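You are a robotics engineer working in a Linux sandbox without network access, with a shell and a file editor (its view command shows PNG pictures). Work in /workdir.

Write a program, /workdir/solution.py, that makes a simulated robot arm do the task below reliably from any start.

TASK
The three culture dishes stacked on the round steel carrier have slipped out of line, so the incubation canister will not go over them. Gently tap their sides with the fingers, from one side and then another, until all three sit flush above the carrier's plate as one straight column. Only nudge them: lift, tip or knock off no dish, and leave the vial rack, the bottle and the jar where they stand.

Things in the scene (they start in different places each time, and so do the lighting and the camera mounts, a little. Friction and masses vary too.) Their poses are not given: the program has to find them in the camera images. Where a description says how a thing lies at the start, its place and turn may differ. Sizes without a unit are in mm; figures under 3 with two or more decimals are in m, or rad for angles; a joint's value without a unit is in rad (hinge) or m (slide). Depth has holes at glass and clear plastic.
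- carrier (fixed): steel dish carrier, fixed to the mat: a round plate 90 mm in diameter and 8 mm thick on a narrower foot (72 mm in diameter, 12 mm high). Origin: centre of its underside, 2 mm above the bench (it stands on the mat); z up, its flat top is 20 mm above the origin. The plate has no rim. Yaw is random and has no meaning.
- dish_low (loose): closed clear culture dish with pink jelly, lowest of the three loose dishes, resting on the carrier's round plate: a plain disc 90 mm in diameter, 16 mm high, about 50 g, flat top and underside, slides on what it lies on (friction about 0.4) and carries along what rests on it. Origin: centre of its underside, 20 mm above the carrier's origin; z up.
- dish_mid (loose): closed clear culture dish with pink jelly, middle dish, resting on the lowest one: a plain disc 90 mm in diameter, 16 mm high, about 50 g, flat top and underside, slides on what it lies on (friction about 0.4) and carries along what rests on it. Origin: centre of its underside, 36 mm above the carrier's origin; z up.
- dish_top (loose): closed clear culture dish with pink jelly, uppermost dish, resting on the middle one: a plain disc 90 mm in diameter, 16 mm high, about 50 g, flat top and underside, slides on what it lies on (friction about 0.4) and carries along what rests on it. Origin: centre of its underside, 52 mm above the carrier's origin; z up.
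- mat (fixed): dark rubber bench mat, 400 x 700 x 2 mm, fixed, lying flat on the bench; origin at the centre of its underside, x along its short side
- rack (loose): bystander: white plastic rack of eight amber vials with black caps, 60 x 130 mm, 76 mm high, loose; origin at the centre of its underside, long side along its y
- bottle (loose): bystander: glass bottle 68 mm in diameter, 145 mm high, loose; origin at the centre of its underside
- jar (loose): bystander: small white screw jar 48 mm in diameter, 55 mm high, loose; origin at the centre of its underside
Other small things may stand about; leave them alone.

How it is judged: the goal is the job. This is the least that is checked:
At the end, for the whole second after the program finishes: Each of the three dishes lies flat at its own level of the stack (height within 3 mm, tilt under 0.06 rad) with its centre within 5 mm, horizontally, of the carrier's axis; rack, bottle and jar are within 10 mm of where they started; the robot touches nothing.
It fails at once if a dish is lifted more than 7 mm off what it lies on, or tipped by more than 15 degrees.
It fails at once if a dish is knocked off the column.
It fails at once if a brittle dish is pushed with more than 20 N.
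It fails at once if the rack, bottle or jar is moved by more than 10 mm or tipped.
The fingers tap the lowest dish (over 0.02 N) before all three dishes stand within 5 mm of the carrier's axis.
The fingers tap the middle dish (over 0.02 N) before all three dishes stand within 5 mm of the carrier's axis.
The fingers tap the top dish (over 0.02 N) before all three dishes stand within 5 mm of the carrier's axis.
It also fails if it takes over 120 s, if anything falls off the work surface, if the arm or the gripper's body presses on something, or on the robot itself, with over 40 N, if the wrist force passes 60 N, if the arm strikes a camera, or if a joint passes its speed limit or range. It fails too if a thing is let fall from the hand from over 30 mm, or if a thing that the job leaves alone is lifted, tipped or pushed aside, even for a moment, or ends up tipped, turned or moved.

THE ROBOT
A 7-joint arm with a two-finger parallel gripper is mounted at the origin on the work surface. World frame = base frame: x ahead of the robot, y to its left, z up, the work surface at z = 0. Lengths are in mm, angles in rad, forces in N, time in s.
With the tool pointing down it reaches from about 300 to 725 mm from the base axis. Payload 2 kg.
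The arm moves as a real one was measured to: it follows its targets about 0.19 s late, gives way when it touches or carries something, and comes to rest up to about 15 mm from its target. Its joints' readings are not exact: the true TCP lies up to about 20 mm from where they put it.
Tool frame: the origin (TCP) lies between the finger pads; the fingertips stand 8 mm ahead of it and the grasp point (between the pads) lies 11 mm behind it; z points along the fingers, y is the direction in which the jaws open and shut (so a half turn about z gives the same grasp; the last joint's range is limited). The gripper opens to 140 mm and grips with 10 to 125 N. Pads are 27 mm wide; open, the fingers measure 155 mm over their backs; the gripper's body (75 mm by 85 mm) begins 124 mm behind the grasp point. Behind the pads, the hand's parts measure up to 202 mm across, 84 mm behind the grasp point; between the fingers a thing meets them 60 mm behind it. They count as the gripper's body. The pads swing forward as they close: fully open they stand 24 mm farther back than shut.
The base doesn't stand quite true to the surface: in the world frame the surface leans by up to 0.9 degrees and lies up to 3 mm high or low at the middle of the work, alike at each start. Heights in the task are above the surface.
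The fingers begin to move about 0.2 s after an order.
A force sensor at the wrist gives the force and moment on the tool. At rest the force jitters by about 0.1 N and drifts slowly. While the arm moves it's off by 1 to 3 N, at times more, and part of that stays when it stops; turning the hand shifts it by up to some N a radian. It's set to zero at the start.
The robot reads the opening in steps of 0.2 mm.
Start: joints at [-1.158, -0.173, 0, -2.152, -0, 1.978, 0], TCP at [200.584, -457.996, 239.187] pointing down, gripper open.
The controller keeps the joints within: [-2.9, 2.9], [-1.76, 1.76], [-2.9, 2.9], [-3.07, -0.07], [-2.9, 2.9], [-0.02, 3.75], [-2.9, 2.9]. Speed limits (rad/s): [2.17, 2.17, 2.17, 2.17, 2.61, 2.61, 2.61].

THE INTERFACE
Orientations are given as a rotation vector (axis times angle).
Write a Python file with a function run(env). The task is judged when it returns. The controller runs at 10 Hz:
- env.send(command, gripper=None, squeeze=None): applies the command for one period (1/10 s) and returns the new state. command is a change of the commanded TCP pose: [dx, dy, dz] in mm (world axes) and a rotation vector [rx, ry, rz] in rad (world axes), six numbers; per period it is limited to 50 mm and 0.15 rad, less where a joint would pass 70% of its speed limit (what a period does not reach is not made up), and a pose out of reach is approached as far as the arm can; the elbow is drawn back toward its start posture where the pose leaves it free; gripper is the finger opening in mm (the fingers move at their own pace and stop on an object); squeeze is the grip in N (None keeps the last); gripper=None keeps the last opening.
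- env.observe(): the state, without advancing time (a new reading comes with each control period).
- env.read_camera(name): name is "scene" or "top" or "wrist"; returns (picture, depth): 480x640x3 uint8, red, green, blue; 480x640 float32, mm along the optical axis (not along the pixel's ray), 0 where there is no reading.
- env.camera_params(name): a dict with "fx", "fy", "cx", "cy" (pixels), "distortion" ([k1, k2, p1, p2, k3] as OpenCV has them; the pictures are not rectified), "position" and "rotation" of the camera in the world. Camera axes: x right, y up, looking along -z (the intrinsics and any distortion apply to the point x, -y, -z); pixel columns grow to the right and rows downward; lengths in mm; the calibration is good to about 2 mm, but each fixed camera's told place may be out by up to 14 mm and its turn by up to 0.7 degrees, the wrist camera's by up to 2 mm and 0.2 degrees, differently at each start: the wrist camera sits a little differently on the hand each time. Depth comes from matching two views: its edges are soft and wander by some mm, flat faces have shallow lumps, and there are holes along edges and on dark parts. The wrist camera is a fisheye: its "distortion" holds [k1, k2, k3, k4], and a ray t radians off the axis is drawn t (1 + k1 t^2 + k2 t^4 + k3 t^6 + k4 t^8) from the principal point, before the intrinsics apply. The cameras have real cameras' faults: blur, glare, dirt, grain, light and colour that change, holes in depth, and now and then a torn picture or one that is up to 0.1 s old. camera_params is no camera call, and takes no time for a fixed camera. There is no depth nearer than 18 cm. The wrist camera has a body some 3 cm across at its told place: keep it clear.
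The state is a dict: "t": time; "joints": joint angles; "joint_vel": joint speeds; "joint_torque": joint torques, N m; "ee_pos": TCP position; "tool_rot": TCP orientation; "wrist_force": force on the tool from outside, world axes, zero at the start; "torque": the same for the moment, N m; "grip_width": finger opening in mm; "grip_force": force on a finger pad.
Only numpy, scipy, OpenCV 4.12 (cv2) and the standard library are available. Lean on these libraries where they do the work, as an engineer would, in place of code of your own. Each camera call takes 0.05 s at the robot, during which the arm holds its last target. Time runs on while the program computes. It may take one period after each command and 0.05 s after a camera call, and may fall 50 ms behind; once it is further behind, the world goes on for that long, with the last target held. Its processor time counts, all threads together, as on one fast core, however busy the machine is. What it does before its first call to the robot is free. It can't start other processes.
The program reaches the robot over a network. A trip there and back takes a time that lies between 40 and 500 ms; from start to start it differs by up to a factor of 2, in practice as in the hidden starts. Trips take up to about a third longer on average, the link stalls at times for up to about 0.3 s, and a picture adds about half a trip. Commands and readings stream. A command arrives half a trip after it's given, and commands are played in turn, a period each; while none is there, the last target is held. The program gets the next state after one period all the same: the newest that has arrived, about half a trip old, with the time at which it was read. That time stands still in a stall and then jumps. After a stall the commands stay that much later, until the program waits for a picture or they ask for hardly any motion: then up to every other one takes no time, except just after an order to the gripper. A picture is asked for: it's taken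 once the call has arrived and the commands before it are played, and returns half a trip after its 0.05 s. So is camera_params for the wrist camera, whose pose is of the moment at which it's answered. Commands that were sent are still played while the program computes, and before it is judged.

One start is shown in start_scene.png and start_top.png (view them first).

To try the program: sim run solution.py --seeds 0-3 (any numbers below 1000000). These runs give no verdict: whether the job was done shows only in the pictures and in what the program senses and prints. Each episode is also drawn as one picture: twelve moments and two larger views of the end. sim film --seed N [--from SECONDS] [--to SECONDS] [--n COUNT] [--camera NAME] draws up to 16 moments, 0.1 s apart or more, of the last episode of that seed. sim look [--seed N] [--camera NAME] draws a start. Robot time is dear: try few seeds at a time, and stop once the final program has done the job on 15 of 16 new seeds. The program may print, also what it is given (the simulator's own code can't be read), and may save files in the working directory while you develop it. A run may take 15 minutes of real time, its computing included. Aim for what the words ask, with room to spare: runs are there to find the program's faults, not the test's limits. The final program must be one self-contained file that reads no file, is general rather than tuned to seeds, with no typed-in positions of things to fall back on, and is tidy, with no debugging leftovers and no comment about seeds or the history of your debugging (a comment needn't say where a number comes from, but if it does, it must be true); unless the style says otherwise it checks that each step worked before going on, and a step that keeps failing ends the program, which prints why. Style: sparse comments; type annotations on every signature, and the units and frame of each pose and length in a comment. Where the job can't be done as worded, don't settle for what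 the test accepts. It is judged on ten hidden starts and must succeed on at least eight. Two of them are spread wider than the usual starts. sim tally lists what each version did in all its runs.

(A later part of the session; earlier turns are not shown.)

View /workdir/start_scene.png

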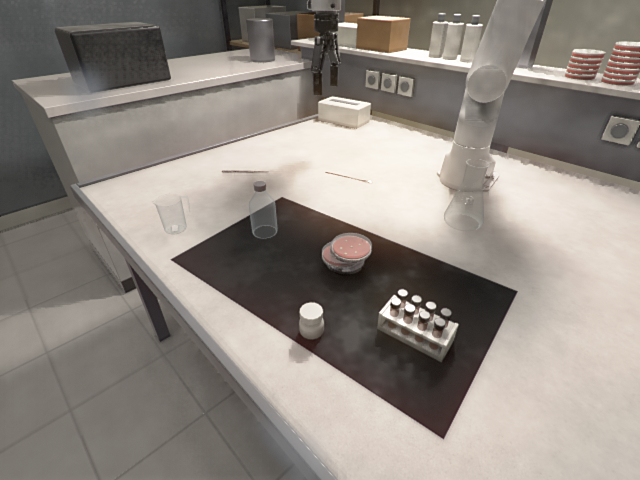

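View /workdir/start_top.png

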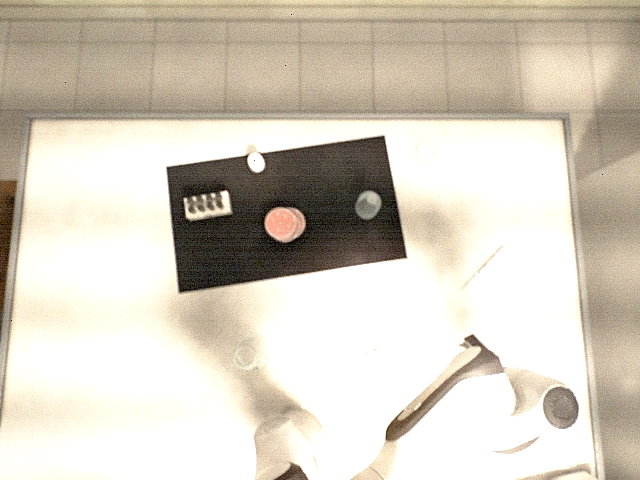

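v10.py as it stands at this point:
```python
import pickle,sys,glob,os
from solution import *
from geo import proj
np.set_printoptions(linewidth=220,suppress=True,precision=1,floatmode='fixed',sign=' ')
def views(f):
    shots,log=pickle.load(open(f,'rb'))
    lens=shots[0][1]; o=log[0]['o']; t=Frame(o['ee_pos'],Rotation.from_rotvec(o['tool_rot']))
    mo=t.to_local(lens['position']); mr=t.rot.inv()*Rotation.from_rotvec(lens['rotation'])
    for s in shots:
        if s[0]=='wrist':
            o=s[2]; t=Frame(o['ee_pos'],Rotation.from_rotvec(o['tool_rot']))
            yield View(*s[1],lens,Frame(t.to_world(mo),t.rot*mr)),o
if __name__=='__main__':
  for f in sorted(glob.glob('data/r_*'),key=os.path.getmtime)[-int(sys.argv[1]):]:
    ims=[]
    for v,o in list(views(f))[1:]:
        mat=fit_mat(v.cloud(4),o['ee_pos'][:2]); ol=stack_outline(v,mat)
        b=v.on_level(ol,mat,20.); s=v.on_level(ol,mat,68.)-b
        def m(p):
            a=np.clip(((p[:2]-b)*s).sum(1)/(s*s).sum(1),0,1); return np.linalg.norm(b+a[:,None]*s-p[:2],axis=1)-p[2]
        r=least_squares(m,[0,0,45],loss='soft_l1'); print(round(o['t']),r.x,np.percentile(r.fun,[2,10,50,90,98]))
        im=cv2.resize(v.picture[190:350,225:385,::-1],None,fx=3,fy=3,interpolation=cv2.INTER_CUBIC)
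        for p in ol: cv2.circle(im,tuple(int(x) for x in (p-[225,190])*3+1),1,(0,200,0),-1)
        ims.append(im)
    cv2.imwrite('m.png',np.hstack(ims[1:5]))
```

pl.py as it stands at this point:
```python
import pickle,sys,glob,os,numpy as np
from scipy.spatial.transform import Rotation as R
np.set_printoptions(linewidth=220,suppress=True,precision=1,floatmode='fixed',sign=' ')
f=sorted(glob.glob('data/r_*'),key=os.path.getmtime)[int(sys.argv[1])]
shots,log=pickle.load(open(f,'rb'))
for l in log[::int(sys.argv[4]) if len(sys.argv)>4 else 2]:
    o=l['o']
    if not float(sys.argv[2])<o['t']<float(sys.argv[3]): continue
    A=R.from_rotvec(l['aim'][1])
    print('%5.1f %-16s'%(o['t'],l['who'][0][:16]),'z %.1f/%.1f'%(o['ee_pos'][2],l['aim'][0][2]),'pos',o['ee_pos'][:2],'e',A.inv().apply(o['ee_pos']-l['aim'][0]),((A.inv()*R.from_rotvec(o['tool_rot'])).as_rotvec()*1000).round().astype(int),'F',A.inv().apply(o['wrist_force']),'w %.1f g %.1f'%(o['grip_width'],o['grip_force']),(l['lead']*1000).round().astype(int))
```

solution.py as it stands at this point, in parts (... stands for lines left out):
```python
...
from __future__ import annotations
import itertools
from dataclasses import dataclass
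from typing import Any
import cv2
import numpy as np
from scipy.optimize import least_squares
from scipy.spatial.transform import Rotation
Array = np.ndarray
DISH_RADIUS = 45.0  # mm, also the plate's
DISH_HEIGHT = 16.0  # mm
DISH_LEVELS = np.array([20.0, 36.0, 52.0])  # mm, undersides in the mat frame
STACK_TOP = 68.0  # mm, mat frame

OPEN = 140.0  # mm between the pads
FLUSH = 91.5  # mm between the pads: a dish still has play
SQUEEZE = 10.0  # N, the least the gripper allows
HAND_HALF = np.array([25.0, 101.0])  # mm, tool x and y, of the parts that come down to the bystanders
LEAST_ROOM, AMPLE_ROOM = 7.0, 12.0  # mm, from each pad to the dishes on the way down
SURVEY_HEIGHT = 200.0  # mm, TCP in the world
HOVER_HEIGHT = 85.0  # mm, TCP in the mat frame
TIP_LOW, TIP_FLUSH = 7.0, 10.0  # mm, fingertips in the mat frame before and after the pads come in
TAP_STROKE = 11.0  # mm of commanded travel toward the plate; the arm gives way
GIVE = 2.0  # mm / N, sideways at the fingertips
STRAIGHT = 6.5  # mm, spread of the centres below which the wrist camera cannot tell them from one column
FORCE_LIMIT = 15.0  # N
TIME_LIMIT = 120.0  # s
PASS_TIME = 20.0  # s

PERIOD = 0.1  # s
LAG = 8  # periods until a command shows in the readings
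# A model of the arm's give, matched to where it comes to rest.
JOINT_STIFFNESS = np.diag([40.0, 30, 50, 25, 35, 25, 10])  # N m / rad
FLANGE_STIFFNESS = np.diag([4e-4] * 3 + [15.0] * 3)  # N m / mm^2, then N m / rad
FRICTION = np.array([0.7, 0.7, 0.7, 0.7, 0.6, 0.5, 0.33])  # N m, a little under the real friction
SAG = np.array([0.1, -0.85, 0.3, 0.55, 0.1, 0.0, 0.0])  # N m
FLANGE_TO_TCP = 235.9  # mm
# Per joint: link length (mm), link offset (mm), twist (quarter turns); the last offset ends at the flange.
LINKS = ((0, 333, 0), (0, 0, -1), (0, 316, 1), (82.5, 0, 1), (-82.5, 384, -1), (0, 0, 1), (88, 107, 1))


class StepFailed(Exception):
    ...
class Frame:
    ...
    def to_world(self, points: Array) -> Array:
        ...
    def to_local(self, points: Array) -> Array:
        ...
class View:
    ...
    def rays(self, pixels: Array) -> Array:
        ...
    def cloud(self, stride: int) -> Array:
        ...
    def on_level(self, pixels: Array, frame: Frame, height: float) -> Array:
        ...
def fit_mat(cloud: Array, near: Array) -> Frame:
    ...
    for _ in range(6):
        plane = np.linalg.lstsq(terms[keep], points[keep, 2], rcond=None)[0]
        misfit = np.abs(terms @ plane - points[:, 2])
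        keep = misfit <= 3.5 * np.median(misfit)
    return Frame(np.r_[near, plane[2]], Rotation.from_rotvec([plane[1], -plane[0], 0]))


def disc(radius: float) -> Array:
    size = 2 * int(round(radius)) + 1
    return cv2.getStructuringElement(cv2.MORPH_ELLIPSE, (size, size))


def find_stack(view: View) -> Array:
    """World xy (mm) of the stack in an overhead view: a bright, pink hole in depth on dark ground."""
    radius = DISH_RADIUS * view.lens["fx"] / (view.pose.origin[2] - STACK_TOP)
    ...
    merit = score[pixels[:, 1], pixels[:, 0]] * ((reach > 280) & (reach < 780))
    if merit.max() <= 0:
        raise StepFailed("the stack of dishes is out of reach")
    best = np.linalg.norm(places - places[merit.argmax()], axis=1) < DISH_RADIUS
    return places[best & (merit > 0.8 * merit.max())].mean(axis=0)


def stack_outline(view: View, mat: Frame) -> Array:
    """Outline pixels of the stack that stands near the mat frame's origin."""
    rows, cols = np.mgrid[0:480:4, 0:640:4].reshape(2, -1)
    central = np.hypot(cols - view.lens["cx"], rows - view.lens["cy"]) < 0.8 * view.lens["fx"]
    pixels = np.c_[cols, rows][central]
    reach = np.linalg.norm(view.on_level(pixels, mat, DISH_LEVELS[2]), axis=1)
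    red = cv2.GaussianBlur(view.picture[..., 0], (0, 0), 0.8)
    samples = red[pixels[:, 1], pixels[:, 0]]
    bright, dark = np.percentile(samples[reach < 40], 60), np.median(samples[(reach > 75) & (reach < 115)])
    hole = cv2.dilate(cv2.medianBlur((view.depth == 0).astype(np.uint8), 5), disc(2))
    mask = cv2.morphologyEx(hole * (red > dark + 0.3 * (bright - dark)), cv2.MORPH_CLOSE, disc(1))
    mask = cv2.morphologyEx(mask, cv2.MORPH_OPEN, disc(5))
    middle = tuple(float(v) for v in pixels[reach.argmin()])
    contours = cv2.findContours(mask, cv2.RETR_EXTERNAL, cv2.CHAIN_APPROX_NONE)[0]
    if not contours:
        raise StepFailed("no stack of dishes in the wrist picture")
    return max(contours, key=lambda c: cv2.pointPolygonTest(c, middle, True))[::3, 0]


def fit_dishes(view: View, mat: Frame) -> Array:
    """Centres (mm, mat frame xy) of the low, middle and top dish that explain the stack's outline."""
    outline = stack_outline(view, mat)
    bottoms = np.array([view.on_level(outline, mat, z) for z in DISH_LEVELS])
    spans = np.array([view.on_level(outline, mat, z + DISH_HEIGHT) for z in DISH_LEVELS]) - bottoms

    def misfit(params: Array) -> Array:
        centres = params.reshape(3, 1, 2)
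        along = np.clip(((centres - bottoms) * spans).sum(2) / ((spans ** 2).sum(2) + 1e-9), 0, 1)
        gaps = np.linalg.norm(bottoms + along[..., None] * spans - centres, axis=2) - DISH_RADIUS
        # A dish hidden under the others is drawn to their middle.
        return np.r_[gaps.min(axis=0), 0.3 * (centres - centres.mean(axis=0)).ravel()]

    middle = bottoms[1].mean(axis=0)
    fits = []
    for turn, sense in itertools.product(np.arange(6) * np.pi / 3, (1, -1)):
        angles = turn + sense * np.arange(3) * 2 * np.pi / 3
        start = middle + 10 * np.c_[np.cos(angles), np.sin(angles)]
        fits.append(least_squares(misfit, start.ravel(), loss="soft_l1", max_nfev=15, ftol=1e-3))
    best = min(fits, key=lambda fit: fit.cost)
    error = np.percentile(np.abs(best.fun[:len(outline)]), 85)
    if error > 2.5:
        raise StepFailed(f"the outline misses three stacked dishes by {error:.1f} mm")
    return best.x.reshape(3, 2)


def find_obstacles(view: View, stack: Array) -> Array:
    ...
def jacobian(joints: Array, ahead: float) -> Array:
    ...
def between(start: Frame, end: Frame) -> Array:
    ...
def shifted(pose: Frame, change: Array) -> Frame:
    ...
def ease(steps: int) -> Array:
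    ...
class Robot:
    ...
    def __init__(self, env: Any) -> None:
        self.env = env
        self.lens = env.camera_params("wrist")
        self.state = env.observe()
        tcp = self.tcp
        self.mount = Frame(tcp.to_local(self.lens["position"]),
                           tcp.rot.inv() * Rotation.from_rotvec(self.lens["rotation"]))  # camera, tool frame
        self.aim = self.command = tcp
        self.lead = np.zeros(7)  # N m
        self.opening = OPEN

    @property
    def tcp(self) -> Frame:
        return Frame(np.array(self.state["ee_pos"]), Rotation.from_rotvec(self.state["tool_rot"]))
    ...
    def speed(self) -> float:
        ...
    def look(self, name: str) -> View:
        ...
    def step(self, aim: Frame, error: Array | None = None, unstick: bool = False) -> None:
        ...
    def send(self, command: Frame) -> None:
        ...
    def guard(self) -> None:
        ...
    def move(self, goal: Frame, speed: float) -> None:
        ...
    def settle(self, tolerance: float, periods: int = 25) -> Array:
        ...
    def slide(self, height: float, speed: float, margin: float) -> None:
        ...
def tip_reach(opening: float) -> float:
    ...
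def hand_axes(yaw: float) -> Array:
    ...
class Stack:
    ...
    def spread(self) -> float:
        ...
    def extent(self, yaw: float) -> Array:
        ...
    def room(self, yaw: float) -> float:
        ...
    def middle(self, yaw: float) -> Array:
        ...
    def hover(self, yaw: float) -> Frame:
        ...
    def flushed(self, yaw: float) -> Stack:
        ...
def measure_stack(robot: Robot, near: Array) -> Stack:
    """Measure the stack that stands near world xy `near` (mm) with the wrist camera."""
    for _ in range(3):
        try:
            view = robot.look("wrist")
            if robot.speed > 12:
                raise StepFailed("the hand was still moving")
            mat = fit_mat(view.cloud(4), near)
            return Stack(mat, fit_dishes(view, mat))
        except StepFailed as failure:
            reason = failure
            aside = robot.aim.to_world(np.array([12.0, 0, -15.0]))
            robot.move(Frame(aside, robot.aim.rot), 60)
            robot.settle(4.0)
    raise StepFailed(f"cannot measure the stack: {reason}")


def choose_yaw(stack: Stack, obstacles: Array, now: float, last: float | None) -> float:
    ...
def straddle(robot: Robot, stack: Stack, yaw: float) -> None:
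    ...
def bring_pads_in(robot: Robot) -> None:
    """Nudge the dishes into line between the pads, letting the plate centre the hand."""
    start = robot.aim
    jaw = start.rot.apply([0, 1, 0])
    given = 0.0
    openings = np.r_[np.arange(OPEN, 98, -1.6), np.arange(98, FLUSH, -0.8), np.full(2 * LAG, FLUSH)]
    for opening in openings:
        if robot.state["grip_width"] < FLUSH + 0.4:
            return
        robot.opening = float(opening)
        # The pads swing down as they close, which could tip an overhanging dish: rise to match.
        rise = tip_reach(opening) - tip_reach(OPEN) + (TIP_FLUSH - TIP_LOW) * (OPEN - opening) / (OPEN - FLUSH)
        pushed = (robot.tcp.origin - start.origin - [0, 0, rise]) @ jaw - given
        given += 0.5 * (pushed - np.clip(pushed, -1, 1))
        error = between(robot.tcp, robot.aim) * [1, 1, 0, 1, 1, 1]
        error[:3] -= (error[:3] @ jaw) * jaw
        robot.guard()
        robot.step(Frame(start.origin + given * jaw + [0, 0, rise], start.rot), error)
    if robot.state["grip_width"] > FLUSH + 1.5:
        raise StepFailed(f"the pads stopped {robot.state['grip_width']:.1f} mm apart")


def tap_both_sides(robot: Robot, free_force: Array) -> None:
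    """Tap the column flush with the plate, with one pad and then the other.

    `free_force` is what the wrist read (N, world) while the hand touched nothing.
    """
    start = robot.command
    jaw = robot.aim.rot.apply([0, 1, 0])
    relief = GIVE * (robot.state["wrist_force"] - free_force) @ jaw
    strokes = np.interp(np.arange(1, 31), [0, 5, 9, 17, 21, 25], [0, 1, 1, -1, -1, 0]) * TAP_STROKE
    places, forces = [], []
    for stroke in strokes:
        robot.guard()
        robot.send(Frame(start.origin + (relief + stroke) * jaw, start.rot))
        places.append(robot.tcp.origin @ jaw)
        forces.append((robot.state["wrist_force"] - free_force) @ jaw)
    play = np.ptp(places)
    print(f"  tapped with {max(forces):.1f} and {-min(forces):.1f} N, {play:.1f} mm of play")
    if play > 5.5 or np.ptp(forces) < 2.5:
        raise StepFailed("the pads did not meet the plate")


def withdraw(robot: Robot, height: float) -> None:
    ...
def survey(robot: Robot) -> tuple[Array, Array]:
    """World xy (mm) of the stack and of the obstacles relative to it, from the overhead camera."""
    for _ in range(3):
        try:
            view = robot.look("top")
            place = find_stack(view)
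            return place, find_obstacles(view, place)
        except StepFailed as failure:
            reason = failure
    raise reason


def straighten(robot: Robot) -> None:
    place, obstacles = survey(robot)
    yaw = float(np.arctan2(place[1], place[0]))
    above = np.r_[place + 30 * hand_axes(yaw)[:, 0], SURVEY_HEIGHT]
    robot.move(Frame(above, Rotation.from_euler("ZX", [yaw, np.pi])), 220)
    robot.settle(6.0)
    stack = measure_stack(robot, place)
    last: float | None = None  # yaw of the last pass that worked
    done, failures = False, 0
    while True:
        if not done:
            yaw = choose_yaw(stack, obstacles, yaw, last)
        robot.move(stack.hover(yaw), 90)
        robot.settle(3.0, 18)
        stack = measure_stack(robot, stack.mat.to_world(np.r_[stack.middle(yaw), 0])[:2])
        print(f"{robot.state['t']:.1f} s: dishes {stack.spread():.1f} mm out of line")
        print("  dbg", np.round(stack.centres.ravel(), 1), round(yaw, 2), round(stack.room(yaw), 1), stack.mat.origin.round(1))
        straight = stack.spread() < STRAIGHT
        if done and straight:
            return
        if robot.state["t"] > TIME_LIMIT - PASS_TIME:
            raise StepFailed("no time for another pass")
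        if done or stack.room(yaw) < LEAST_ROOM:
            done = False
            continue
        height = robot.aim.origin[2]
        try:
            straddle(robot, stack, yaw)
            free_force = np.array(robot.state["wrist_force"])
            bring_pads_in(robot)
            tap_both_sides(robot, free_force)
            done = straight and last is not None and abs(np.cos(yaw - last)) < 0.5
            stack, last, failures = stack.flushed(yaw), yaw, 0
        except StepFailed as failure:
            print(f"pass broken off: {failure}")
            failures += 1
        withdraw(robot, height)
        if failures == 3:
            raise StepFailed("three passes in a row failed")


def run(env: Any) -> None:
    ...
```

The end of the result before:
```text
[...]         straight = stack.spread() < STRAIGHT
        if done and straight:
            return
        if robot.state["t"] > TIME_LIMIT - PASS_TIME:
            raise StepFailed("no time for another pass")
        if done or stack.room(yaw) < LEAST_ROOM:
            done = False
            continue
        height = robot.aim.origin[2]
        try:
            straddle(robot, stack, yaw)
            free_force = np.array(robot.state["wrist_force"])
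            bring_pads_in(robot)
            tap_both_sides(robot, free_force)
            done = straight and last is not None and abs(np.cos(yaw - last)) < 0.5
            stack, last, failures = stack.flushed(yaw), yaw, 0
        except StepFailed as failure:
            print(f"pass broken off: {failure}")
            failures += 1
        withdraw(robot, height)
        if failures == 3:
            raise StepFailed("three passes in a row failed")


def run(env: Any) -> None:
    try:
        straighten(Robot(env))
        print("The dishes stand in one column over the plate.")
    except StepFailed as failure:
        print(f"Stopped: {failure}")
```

```bash
cd /workdir; python3 - <<'E'
s=open('solution.py').read()
def rep(a,b):
    global s
    assert a in s,a
    s=s.replace(a,b)
rep('''        print("  dbg", np.round(stack.centres.ravel(), 1), round(yaw, 2), round(stack.room(yaw), 1), stack.mat.origin.round(1))\n''','')
rep('''def stack_outline(view: View, mat: Frame) -> Array:
    """Outline pixels of the stack that stands near the mat frame's origin."""''','''def stack_outline(view: View, mat: Frame, cut: float) -> Array:
    """Outline pixels of the stack near the mat frame's origin, at `cut` of the way from mat to dish brightness."""''')
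rep("dark + 0.3 * (bright","dark + cut * (bright")
rep("def fit_dishes(view: View, mat: Frame) -> Array:","def fit_dishes(view: View, mat: Frame, outline: Array) -> Array:")
rep("that explain the stack's outline.\"\"\"\n    outline = stack_outline(view, mat)\n","that explain the outline's pixels.\"\"\"\n")
rep('''    for _ in range(3):
        try:
            view = robot.look("wrist")''','''    for cut in (0.2, 0.3, 0.4):
        try:
            view = robot.look("wrist")''')
rep("fit_dishes(view, mat))","fit_dishes(view, mat, stack_outline(view, mat, cut)))")
rep("    above = np.r_[place + 30 * hand_axes(yaw)[:, 0], SURVEY_HEIGHT]\n","    above = np.r_[min(np.linalg.norm(place) + 30, SURVEY_REACH) * hand_axes(yaw)[:, 0], SURVEY_HEIGHT]\n")
rep("SURVEY_HEIGHT = 200.0  # mm, TCP in the world\n","SURVEY_HEIGHT, SURVEY_REACH = 200.0, 660.0  # mm, TCP in the world: z, and greatest distance from the base axis\n")
rep("a little under the real friction","kept low so that joints do not overshoot")
rep("self.aim = self.command = tcp\n","self.aim = self.command = tcp  # world\n")
rep("        self.opening = OPEN\n\n    @property\n    def tcp(self) -> Frame:\n","        self.opening = OPEN  # mm\n\n    @property\n    def tcp(self) -> Frame:\n        \"\"\"World pose of the TCP as last read.\"\"\"\n")
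rep("def disc(radius: float) -> Array:\n",'def disc(radius: float) -> Array:\n    """A round kernel; `radius` in pixels."""\n')
rep("    given = 0.0\n","    given = 0.0  # mm along the jaws\n")
rep("def straighten(robot: Robot) -> None:\n",'def straighten(robot: Robot) -> None:\n    """Make passes until one, across the one before it, found the column straight and left it so."""\n')
rep("        height = robot.aim.origin[2]\n","        height = robot.aim.origin[2]  # mm, world\n")
rep("    play = np.ptp(places)\n","    play = np.ptp(places)  # mm\n")
open('solution.py','w').write(s)
E
awk 'length>120' solution.py; sim run solution.py --seeds 100-105
```

```text
seed 100: ran (95.97 s, 0.63 s of it while the program computed)
  peaks (forces smoothed over 0.04 s; joint_speed as a share of its limit): {'wrist_N': 11.04, 'joint_speed': 0.47}
  printed:
    10.6 s: dishes 29.8 mm out of line
      tapped with 5.8 and 3.2 N, 2.3 mm of play
    27.6 s: dishes 25.6 mm out of line
      tapped with 7.7 and 7.5 N, 2.5 mm of play
    45.2 s: dishes 7.1 mm out of line
      tapped with 3.1 and 5.6 N, 2.3 mm of play
    62.2 s: dishes 12.4 mm out of line
      tapped with 3.7 and 1.9 N, 2.1 mm of play
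    79.1 s: dishes 5.7 mm out of line
      tapped with 3.0 and 4.1 N, 2.2 mm of play
    94.3 s: dishes 6.3 mm out of line
    The dishes stand in one column over the plate.
seed 101: ran (64.19 s, 0.47 s of it while the program computed)
  peaks (forces smoothed over 0.04 s; joint_speed as a share of its limit): {'wrist_N': 6.16, 'joint_speed': 0.46}
  printed:
    10.7 s: dishes 30.7 mm out of line
      tapped with 5.8 and 1.9 N, 2.3 mm of play
    28.9 s: dishes 24.2 mm out of line
      tapped with 1.8 and 3.1 N, 2.0 mm of play
    47.4 s: dishes 2.2 mm out of line
      tapped with 4.7 and 2.9 N, 2.3 mm of play
    62.6 s: dishes 1.3 mm out of line
    The dishes stand in one column over the plate.
seed 102: ran (58.17 s, 0.47 s of it while the program computed)
  peaks (forces smoothed over 0.04 s; joint_speed as a share of its limit): {'wrist_N': 4.39, 'joint_speed': 0.45}
  printed:
    8.2 s: dishes 28.3 mm out of line
      tapped with 1.6 and 3.5 N, 2.0 mm of play
    24.3 s: dishes 18.7 mm out of line
      tapped with 4.0 and 2.1 N, 2.2 mm of play
    41.5 s: dishes 2.4 mm out of line
      tapped with 2.5 and 1.5 N, 1.9 mm of play
    56.6 s: dishes 4.0 mm out of line
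    The dishes stand in one column over the plate.
seed 103: ran (61.67 s, 0.48 s of it while the program computed)
  peaks (forces smoothed over 0.04 s; joint_speed as a share of its limit): {'wrist_N': 5.99, 'joint_speed': 0.47}
  printed:
    11.0 s: dishes 30.0 mm out of line
      tapped with 3.7 and 2.7 N, 1.9 mm of play
    28.0 s: dishes 11.3 mm out of line
      tapped with 2.7 and 5.5 N, 2.4 mm of play
    44.8 s: dishes 4.4 mm out of line
      tapped with 2.1 and 4.9 N, 2.2 mm of play
    60.0 s: dishes 1.9 mm out of line
    The dishes stand in one column over the plate.
seed 104: ran (61.59 s, 0.42 s of it while the program computed)
  peaks (forces smoothed over 0.04 s; joint_speed as a share of its limit): {'wrist_N': 5.71, 'joint_speed': 0.45}
  printed:
    10.0 s: dishes 25.6 mm out of line
      tapped with 3.5 and 2.4 N, 2.2 mm of play
    26.9 s: dishes 12.0 mm out of line
      tapped with 2.3 and 5.0 N, 2.3 mm of play
    44.6 s: dishes 4.6 mm out of line
      tapped with 4.3 and 2.0 N, 2.2 mm of play
    59.9 s: dishes 2.3 mm out of line
    The dishes stand in one column over the plate.
seed 105: ran (63.4 s, 0.44 s of it while the program computed)
  peaks (forces smoothed over 0.04 s; joint_speed as a share of its limit): {'wrist_N': 6.81, 'joint_speed': 0.46}
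  printed:
    10.8 s: dishes 29.5 mm out of line
      tapped with 2.7 and 4.5 N, 2.1 mm of play
    29.4 s: dishes 22.6 mm out of line
      tapped with 3.5 and 2.1 N, 2.1 mm of play
    46.7 s: dishes 5.0 mm out of line
      tapped with 2.8 and 3.4 N, 2.1 mm of play
    61.8 s: dishes 1.2 mm out of line
    The dishes stand in one column over the plate.
seed 100 drawn, picture: /workdir/pics/film_16_100.png
seed 101 drawn, picture: /workdir/pics/film_16_101.png
seed 102 drawn, picture: /workdir/pics/film_16_102.png
seed 103 drawn, picture: /workdir/pics/film_16_103.png
seed 104 drawn, picture: /workdir/pics/film_16_104.png
seed 105 drawn, picture: /workdir/pics/film_16_105.png
6 run
```

```bash
cd /workdir; cat solution.py wrap.txt > dev.py; sim run dev.py --seeds 100; cat > v12.py <<'E'
from v10 import *
for f in sorted(glob.glob('data/r_*'),key=os.path.getmtime)[-1:]:
    ims=[]
    for v,o in list(views(f))[1:]:
        mat=fit_mat(v.cloud(4),o['ee_pos'][:2]); ol=stack_outline(v,mat,.2)
        for cut in(.2,.3,.4):
            try: c=fit_dishes(v,mat,stack_outline(v,mat,cut)); print(round(o['t']),cut,c.ravel(),Stack(mat,c).spread())
            except Exception as e: print(e)
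        im=cv2.resize(v.picture[190:350,225:385,::-1],None,fx=2.5,fy=2.5,interpolation=cv2.INTER_CUBIC)
        d=cv2.resize(np.dstack([(v.depth[190:350,225:385]>0).astype(np.uint8)*200]*3),None,fx=2.5,fy=2.5,interpolation=0)
        for p in ol:
            for x in(im,d): cv2.circle(x,tuple(int(x) for x in (p-[225,190])*2.5+1),1,(0,200,0),-1)
        ims.append(np.vstack([im,d]))
    cv2.imwrite('m.png',np.hstack(ims))
E
python3 v12.py
```

View /workdir/m.png

```text
seed 100: ran (80.18 s, 0.49 s of it while the program computed)
  peaks (forces smoothed over 0.04 s; joint_speed as a share of its limit): {'wrist_N': 11.05, 'joint_speed': 0.47}
  printed:
    10.6 s: dishes 29.6 mm out of line
      tapped with 6.0 and 2.9 N, 2.3 mm of play
    27.6 s: dishes 25.4 mm out of line
      tapped with 8.0 and 7.7 N, 2.6 mm of play
    45.2 s: dishes 7.3 mm out of line
      tapped with 3.5 and 5.6 N, 2.3 mm of play
    62.2 s: dishes 6.1 mm out of line
      tapped with 3.9 and 1.7 N, 2.1 mm of play
    77.6 s: dishes 5.9 mm out of line
    The dishes stand in one column over the plate.
seed 100 drawn, picture: /workdir/pics/film_17_100.png
1 run
11 0.2 [-11.8  -5.1  -1.9  17.1  12.6  -8.7] 29.59938965379753
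11 0.3 [-11.4  -4.7  -2.6  15.7  12.3  -8.6] 28.464848382022947
11 0.4 [-11.2  -4.7  -2.7  14.1  11.7  -8.5] 26.73698457857827
28 0.2 [-9.9 -5.2  2.5 -7.5 15.5 -4.2] 25.455025128785127
28 0.3 [-9.5 -5.5  0.1 -5.3 14.5 -4.3] 24.0256040539309
28 0.4 [-9.3 -5.6  1.5 -5.5 13.5 -4.1] 22.83091519616104
45 0.2 [  6.3   1.4  12.6   5.2   9.1   0.9] 7.32996121085644
45 0.3 [  6.8   1.8  10.7   4.5   8.7   1.1] 4.842083030666265
45 0.4 [ 7.0  1.7  7.4  1.5  8.1  1.1] 1.2092823676144027
62 0.2 [-2.4 -0.7 -3.5  1.8  1.6 -1.6] 6.053175194905531
62 0.3 [-1.3  0.4 -3.0  0.1  1.2 -1.9] 4.728266275289017
62 0.4 [ 1.3  0.5  1.2 -0.2  1.0 -2.2] 2.800906163541098
78 0.2 [ 0.5 -1.5 -4.7  0.8  0.3 -2.4] 5.8674535799634056
78 0.3 [-1.5  0.2 -4.1  0.6  0.0 -2.8] 5.389356241642432
78 0.4 [ 0.4 -0.2  0.5 -1.2  0.1 -2.9] 2.715768846376407
```

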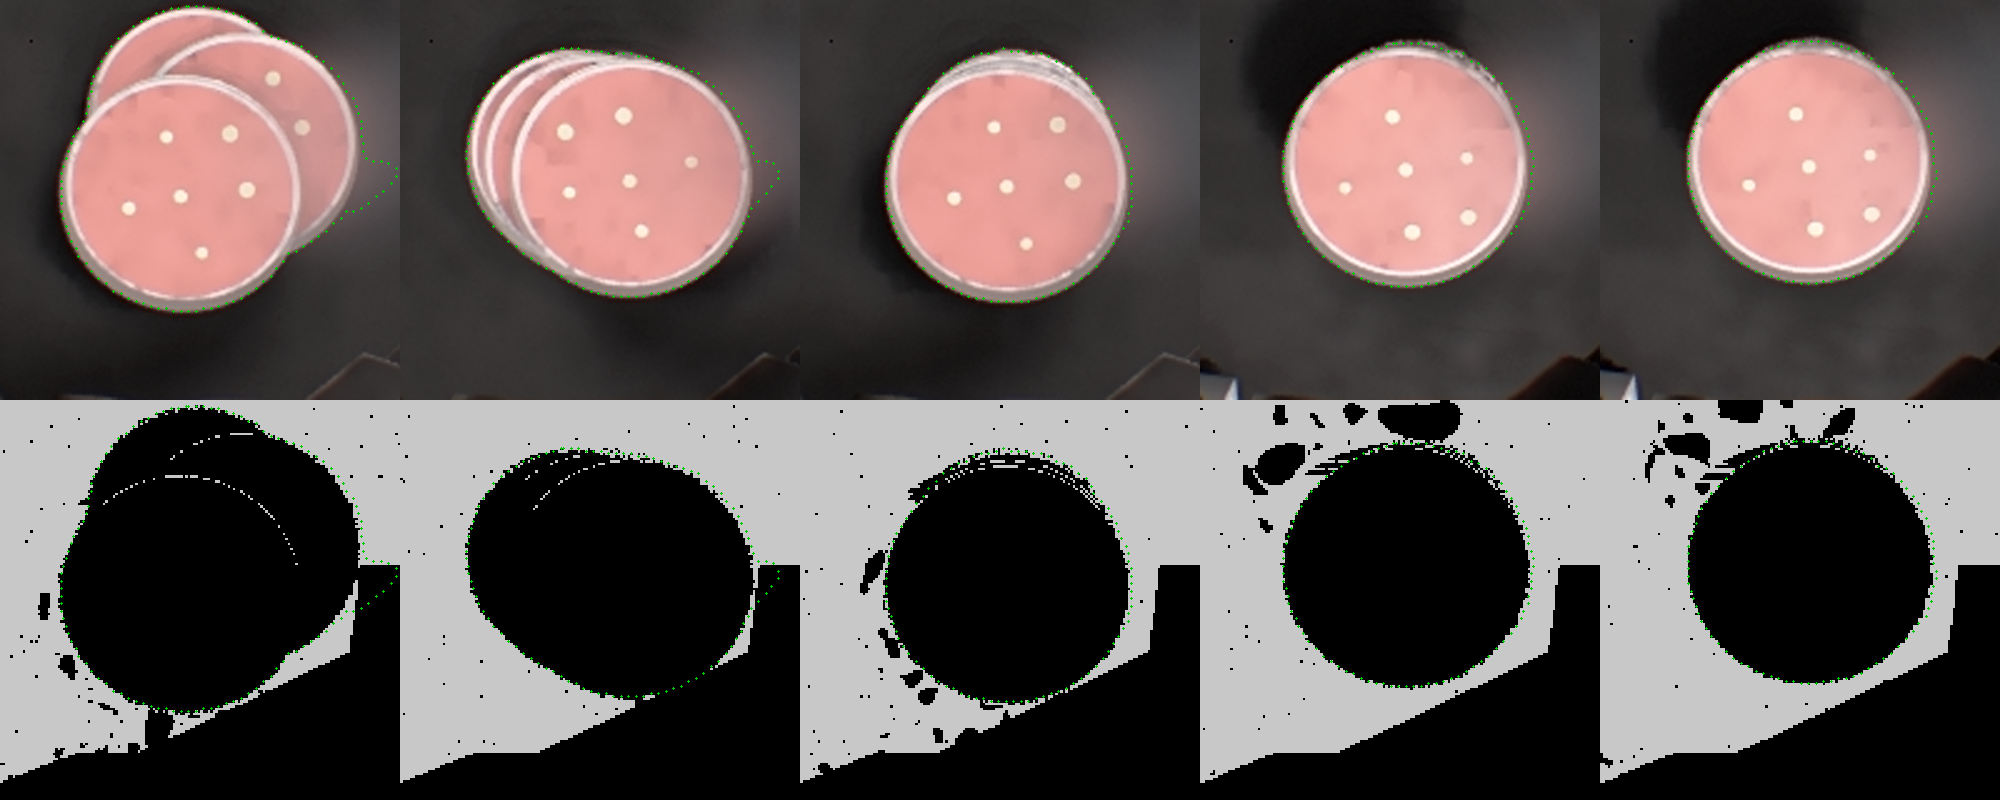

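```bash
cd /workdir; python3 - <<'E'
s=open('solution.py').read()
def rep(a,b):
    global s
    assert a in s,a
    s=s.replace(a,b)
rep("    return max(contours, key=lambda c: cv2.pointPolygonTest(c, middle, True))[::3, 0]\n",
"""    rough = max(contours, key=lambda c: cv2.pointPolygonTest(c, middle, True))[::3, 0]
    outline = snap_to_edge(red, rough, 0.04 * (bright - dark))
    if len(outline) < max(0.7 * len(rough), 30):
        raise StepFailed("the stack has no sharp outline in the wrist picture")
    return outline
""")
rep("def stack_outline(",'''def snap_to_edge(grey: Array, outline: Array, least: float) -> Array:
    """Move outline pixels to the outermost fall in brightness nearby of over `least` per pixel.

    Haze and glare make no such edge, so pixels that only they put on the outline are dropped.
    """
    outward = outline - outline.mean(axis=0)
    outward /= np.linalg.norm(outward, axis=1, keepdims=True) + 1e-9
    probes = (outline[:, None] + outward[:, None] * np.arange(3, -6, -0.5)[:, None]).astype(np.float32)
    fall = np.gradient(cv2.remap(grey.astype(np.float32), probes, None, cv2.INTER_LINEAR), 0.5, axis=1)
    strong = fall > np.maximum(least, 0.4 * fall.max(axis=1, keepdims=True))
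    peaks = strong[:, 1:-1] & (fall[:, 1:-1] >= fall[:, :-2]) & (fall[:, 1:-1] > fall[:, 2:])
    return probes[np.arange(len(probes)), peaks.argmax(axis=1) + 1][peaks.any(axis=1)]


def stack_outline(''')
open('solution.py','w').write(s)
E
cat > v13.py <<'E'
from v10 import *
for f in sorted(glob.glob('data/r_*'),key=os.path.getmtime):
    print(f)
    for k,(v,o) in enumerate(views(f)):
        x=Rotation.from_rotvec(o['tool_rot']).apply([1,0,0]); yaw=np.arctan2(x[1],x[0]); out=[]
        mat=fit_mat(v.cloud(4),o['ee_pos'][:2]-(k==0)*30*x[:2])
        for cut in(.12,.2,.3,.4):
            try: ol=stack_outline(v,mat,cut); st=Stack(mat,fit_dishes(v,mat,ol)); out.append('%4.1f %4.1f/%4.1f n%d'%(st.spread(),st.room(yaw),st.middle(yaw)@hand_axes(yaw)[:,1],len(ol)))
            except StepFailed as e: out.append(str(e)[-22:])
        print('  ',round(o['t']),out)
E
python3 v13.py; python3 v12.py >/dev/null; python3 pl.py -1 34 42 2 | cut -c1-140
```

View /workdir/m.png

```text
data/r_345508.pkl
   7 ['29.1 10.8/19.3 n81', '28.8 10.7/19.4 n80', '29.0 10.7/19.5 n80', '28.9 10.8/19.4 n79']
   10 ['28.6 11.0/-5.6 n114', '28.7 11.0/-5.6 n111', '28.6 11.1/-5.5 n111', '28.5 11.1/-5.5 n110']
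   28 ['11.7 19.2/-0.5 n95', '11.6 19.2/-0.6 n95', '11.5 19.2/-0.6 n94', '13.1 18.5/-1.4 n94']
   45 [' 4.0 23.2/ 2.3 n93', ' 3.4 23.4/ 2.9 n93', ' 5.2 22.9/ 2.1 n92', ' 2.2 24.1/ 3.3 n91']
   57 [' 4.3 23.4/ 0.6 n94', ' 4.5 23.3/ 0.7 n93', ' 2.0 24.5/ 1.5 n92', ' 4.8 23.3/ 0.6 n92']
   74 [' 4.6 22.9/-1.2 n93', ' 5.5 22.6/-1.4 n92', ' 3.9 23.1/-0.8 n91', ' 4.0 23.1/-0.8 n91']
   91 [' 3.7 23.3/ 3.4 n93', ' 3.3 23.6/ 1.2 n93', ' 1.5 24.7/ 2.5 n92', ' 1.5 24.9/ 2.2 n92']
   108 [' 2.5 23.8/ 3.9 n94', ' 1.3 24.8/ 3.4 n93', ' 2.2 23.9/ 3.9 n93', ' 1.5 24.8/ 3.3 n92']
data/r_320695.pkl
   6 ['29.9 12.6/ 9.2 n81', '30.1 12.7/ 9.1 n80', '30.3 12.7/ 9.1 n79', '30.0 12.7/ 9.1 n79']
   10 ['30.0 12.4/-3.9 n110', '30.1 12.5/-3.9 n109', '29.9 12.4/-3.8 n108', '29.8 12.5/-3.8 n107']
   28 ['20.2 14.9/ 4.4 n103', '20.1 15.0/ 4.3 n102', '20.0 15.0/ 4.3 n102', '20.0 15.0/ 4.3 n102']
   45 [' 1.9 24.8/-0.9 n94', ' 2.2 24.0/-0.2 n93', ' 2.2 24.0/-0.2 n93', ' 1.6 24.7/-0.9 n92']
   61 [' 2.0 24.9/ 1.5 n93', ' 1.9 24.9/ 1.3 n92', ' 2.3 24.0/ 2.3 n92', ' 1.7 24.8/ 1.2 n91']
data/r_348437.pkl
   7 ['28.6 14.8/ 2.8 n80', '28.6 14.9/ 2.8 n80', '28.6 14.9/ 2.8 n79', '28.6 14.9/ 2.8 n79']
   11 ['29.4 10.9/-3.5 n109', '29.3 11.0/-3.6 n108', '29.1 11.0/-3.6 n108', '29.1 11.0/-3.6 n107']
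   29 ['17.6 16.2/ 3.2 n101', '17.5 16.3/ 3.2 n101', '17.5 16.2/ 3.2 n100', '17.3 16.3/ 3.2 n98']
   46 [' 1.4 24.3/-1.0 n92', ' 1.9 24.1/-1.3 n91', ' 1.8 24.1/-1.2 n91', ' 1.2 24.8/-1.0 n90']
   62 [' 1.5 24.4/-2.2 n92', ' 1.3 24.5/-2.1 n92', ' 1.9 24.3/-2.2 n91', ' 1.3 24.5/-1.7 n91']
data/r_336332.pkl
   7 ['24.9 16.4/19.6 n77', '25.0 16.3/19.6 n76', '24.6 16.4/19.8 n75', '24.5 16.4/19.6 n75']
   10 ['24.9 12.6/-3.1 n105', '24.9 12.6/-3.2 n105', '24.6 12.8/-3.2 n104', '24.6 12.7/-3.2 n103']
   27 ['13.6 18.2/ 1.5 n99', '13.6 18.2/ 1.6 n98', '13.7 18.1/ 1.5 n97', '19.6 15.2/ 2.6 n96']
   45 [' 2.4 23.9/ 0.6 n93', ' 1.3 24.4/ 0.7 n92', ' 1.3 24.5/ 0.7 n91', ' 1.2 24.5/ 0.8 n91']
   60 [' 1.2 24.7/ 1.5 n92', ' 1.3 24.4/ 1.1 n92', ' 1.2 24.5/ 1.1 n91', ' 1.0 24.8/ 1.3 n90']
data/r_317997.pkl
   7 ['30.2 11.1/41.9 n76', '30.1 10.9/41.6 n76', '30.2 10.9/41.7 n75', '30.1 11.0/41.7 n75']
   11 ['29.7 10.6/ 1.7 n106', '29.6 10.6/ 1.6 n105', '29.6 10.6/ 1.7 n104', '29.6 10.6/ 1.6 n103']
   30 ['11.8 19.1/-1.5 n99', '11.7 19.1/-1.4 n97', '11.7 19.1/-1.4 n97', '11.8 19.1/-1.4 n96']
   47 [' 1.1 24.7/ 3.7 n93', ' 1.4 24.7/ 3.7 n92', ' 1.2 24.8/ 3.8 n91', ' 1.1 24.8/ 3.8 n90']
   63 [' 1.1 24.9/ 1.0 n93', ' 1.1 24.9/ 0.7 n92', ' 0.9 24.9/ 0.8 n92', ' 1.0 24.9/ 0.7 n91']
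data/r_349563.pkl
   7 ['27.0 13.6/-12.8 n81', '27.0 13.6/-12.6 n80', '27.0 13.7/-12.7 n80', '26.8 13.7/-12.6 n79']
   11 ['27.5 13.5/-2.2 n107', '27.4 13.5/-2.2 n109', '27.2 13.6/-2.1 n110', '27.2 13.7/-2.0 n111']
   28 ['23.8 13.1/-1.6 n95', '23.8 13.1/-1.6 n98', '23.6 13.2/-1.5 n101', '23.8 13.1/-1.5 n100']
   45 [' 3.0 24.6/-0.4 n94', ' 3.0 24.7/-0.4 n93', ' 2.8 24.7/-0.4 n93', ' 2.8 24.7/-0.4 n92']
   62 [' 2.7 23.7/ 0.8 n94', ' 3.1 23.5/ 1.1 n93', ' 3.4 23.3/ 1.0 n92', ' 3.7 23.4/ 0.1 n91']
   78 [' 0.6 24.9/ 0.6 n93', ' 0.7 24.9/ 0.6 n92', ' 1.0 24.6/ 0.9 n91', ' 3.0 24.1/ 1.2 n90']
 34.2 bring_pads_in    z 1.4/7.9 pos [ 509.6   29.8] e [ 0.6  0.9  6.5] [-2 -1  2] F [-0.2  0.4 -0.6] w 130.4 g 0.0 [-357 -715 -456 -659 -58
 34.4 bring_pads_in    z 2.8/9.0 pos [ 509.6   29.8] e [ 0.7  0.9  6.3] [-1 -1  2] F [-0.1  0.3 -0.4] w 127.2 g 0.0 [-322 -718 -404 -641 -56
 34.6 bring_pads_in    z 3.9/10.2 pos [ 509.6   29.7] e [ 0.7  1.0  6.2] [-1 -1  2] F [-0.3  0.2 -0.4] w 124.2 g 0.0 [-286 -720 -352 -619 -5
 34.8 bring_pads_in    z 5.2/11.2 pos [ 509.5   29.7] e [ 0.7  1.0  6.1] [-1 -1  2] F [-0.0  0.3 -0.3] w 121.0 g 0.0 [-249 -723 -299 -595 -5
 34.9 bring_pads_in    z 5.8/12.3 pos [ 509.5   29.7] e [ 0.7  1.0  6.4] [-1 -1  2] F [-0.2  0.4 -0.1] w 119.2 g 0.0 [-212 -726 -247 -596 -5
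 35.2 bring_pads_in    z 7.8/13.3 pos [ 509.6   29.6] e [ 0.8  0.9  5.5] [-1 -1  3] F [-0.3  0.3 -0.4] w 114.4 g 0.0 [-174 -729 -195 -604 -4
 35.4 bring_pads_in    z 8.6/14.3 pos [ 509.6   29.6] e [ 0.8  0.9  5.7] [-1 -1  3] F [-0.0 -0.3 -0.4] w 112.2 g 0.0 [-136 -731 -141 -570 -4
 35.6 bring_pads_in    z 9.9/14.6 pos [ 509.1   29.5] e [ 0.9  1.3  4.7] [-2 -1  3] F [-0.3  0.5 -0.1] w 107.9 g 0.0 [ -94 -734  -96 -639 -4
 35.8 bring_pads_in    z 10.9/15.1 pos [ 508.7   29.5] e [ 0.9  1.3  4.1] [-3  0  3] F [-0.5  0.7  0.1] w 104.9 g 0.2 [ -49 -740  -50 -710 -
 36.0 bring_pads_in    z 12.3/15.6 pos [ 509.4   29.5] e [ 1.0  0.3  3.3] [-2  0  3] F [-0.2  0.4  0.6] w 101.7 g 0.5 [  -5 -749   -2 -735 -
 36.1 bring_pads_in    z 13.0/16.0 pos [ 510.1   29.5] e [ 1.0 -0.4  3.1] [ 0  0  3] F [-0.3 -0.6  0.4] w 100.1 g 0.4 [  38 -752   47 -716 -
 36.3 bring_pads_in    z 13.8/16.3 pos [ 511.0   29.6] e [ 1.0 -1.2  2.6] [ 2  0  3] F [ 0.2 -2.3  1.8] w 98.1 g 1.7 [  80 -709   94 -596 -4
 36.5 bring_pads_in    z 14.2/16.3 pos [ 511.6   29.7] e [ 0.9 -1.4  2.1] [ 3  0  3] F [ 0.1 -4.3  4.4] w 96.5 g 2.6 [ 121 -342  138  -24 -4
 36.7 bring_pads_in    z 14.5/16.3 pos [ 512.2   29.7] e [ 0.9 -1.6  1.9] [ 4  0  3] F [ 0.3 -6.1  5.8] w 95.1 g 3.7 [ 162   -7  182  503 -4
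 37.0 bring_pads_in    z 15.0/16.3 pos [ 513.2   29.8] e [ 0.9 -1.7  1.4] [ 6 -1  3] F [ 0.4 -8.2  6.8] w 92.7 g 4.6 [ 199  675  228  723 -4
 37.2 tap_both_sides   z 15.3/16.3 pos [ 513.8   29.8] e [ 0.9 -2.0  1.1] [ 8 -1  3] F [ 0.4 -7.3  7.9] w 91.7 g 4.7 [ 218  700  250  747 -4
 37.3 tap_both_sides   z 15.3/16.3 pos [ 513.9   29.8] e [ 0.9 -2.1  1.1] [ 8 -1  3] F [ 0.4 -6.3  7.2] w 91.7 g 4.5 [ 218  700  250  747 -4
 37.6 tap_both_sides   z 15.4/16.3 pos [ 514.2   29.8] e [ 0.9 -2.4  1.1] [ 8 -1  3] F [ 0.4 -2.7  3.8] w 91.5 g 2.4 [ 218  700  250  747 -4
 37.8 tap_both_sides   z 15.4/16.3 pos [ 514.3   29.8] e [ 0.9 -2.5  1.1] [ 7 -1  3] F [ 0.1 -1.8  2.6] w 91.5 g 1.7 [ 218  700  250  747 -4
 38.0 tap_both_sides   z 16.5/16.3 pos [ 516.2   29.8] e [ 1.1 -4.4 -0.0] [-4  0  3] F [-0.8  2.8  2.0] w 91.5 g 1.4 [ 218  700  250  747 -4
 38.2 tap_both_sides   z 15.8/16.3 pos [ 516.1   29.6] e [ 1.2 -4.3  0.7] [-16   1   3] F [-0.2  2.4 -1.4] w 91.5 g 1.3 [ 218  700  250  747
 38.4 tap_both_sides   z 15.8/16.3 pos [ 516.1   29.6] e [ 1.2 -4.3  0.7] [-17   1   3] F [-0.3  2.2 -0.5] w 91.5 g 1.0 [ 218  700  250  747
 38.6 tap_both_sides   z 15.8/16.3 pos [ 516.1   29.6] e [ 1.2 -4.3  0.7] [-17   1   3] F [-0.2  2.4 -0.5] w 91.5 g 1.0 [ 218  700  250  747
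 38.8 tap_both_sides   z 15.8/16.3 pos [ 516.1   29.6] e [ 1.2 -4.3  0.7] [-17   1   3] F [-0.3  2.3 -0.5] w 91.5 g 1.0 [ 218  700  250  747
 38.9 tap_both_sides   z 15.8/16.3 pos [ 516.1   29.6] e [ 1.2 -4.3  0.7] [-17   1   3] F [-0.2  2.3 -0.5] w 91.5 g 1.0 [ 218  700  250  747
 39.1 tap_both_sides   z 15.8/16.3 pos [ 516.2   29.6] e [ 1.2 -4.4  0.7] [-18   1   3] F [-0.3  3.2 -0.5] w 91.5 g 1.5 [ 218  700  250  747
 39.4 tap_both_sides   z 15.1/16.3 pos [ 516.3   29.5] e [ 1.4 -4.5  1.4] [-32   2   3] F [-0.3  6.3 -1.3] w 91.5 g 2.9 [ 218  700  250  747
 39.6 tap_both_sides   z 14.6/16.3 pos [ 516.4   29.3] e [ 1.5 -4.5  1.9] [-42   2   3] F [-0.1  7.7 -2.2] w 91.5 g 3.7 [ 218  700  250  747
 39.7 tap_both_sides   z 14.3/16.3 pos [ 516.4   29.3] e [ 1.6 -4.5  2.2] [-48   3   3] F [-0.1  8.3 -2.3] w 91.5 g 3.9 [ 218  700  250  747
 40.0 tap_both_sides   z 14.2/16.3 pos [ 516.3   29.2] e [ 1.6 -4.5  2.3] [-50   3   3] F [-0.1  8.1 -2.3] w 91.5 g 3.7 [ 218  700  250  747
 40.2 withdraw         z 14.2/16.3 pos [ 516.3   29.2] e [ 1.6 -4.4  2.3] [-50   3   3] F [-0.2  7.8 -2.3] w 91.5 g 3.6 [ 218  700  250  747
 40.4 withdraw         z 14.1/16.3 pos [ 516.2   29.2] e [ 1.6 -4.3  2.4] [-50   3   3] F [-0.1  6.6 -3.0] w 91.5 g 3.1 [ 218  700  250  747
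 40.5 move             z 14.1/18.2 pos [ 516.2   29.2] e [ 1.6 -4.2  4.3] [-50   3   3] F [-0.1  6.8 -3.0] w 91.5 g 3.1 [ 212 -700  270  747
 40.8 move             z 14.0/32.2 pos [ 516.0   29.2] e [ 1.3 -3.5 18.4] [-50   3   3] F [-0.1  4.9 -4.1] w 91.5 g 2.4 [ 163 -700  420  747
 41.0 move             z 13.4/54.8 pos [ 515.3   29.6] e [ 0.6 -2.1 41.6] [-38   2   2] F [-0.2  0.7 -0.4] w 113.8 g 0.0 [  84 -700  664  74
 41.2 move             z 12.9/77.5 pos [ 514.0   29.8] e [-0.1 -0.1 64.7] [-33   2   2] F [-0.3  0.6 -0.2] w 139.9 g 0.0 [  -1 -700  700  74
 41.4 move             z 16.2/91.5 pos [ 514.4   29.9] e [-0.3 -0.1 75.3] [-28   1   2] F [-0.1  0.2  0.4] w 139.9 g 0.0 [ -54 -700  700  74
 41.6 move             z 31.3/93.4 pos [ 518.3   30.0] e [-0.0 -4.4 62.3] [-11   2  12] F [ 0.2  0.4  0.3] w 139.9 g 0.0 [-366 -700  700  73
 41.8 move             z 44.9/93.3 pos [ 517.5   29.7] e [ 0.8 -4.2 48.6] [-9  2 89] F [-0.3 -0.5 -0.5] w 139.9 g 0.0 [-700 -700  700  597 -
 41.9 move             z 62.8/93.3 pos [ 515.8   29.2] e [ 1.8 -2.8 30.6] [ -7   2 235] F [ 0.1 -1.0  0.4] w 139.9 g 0.0 [-700 -700  700  28
```

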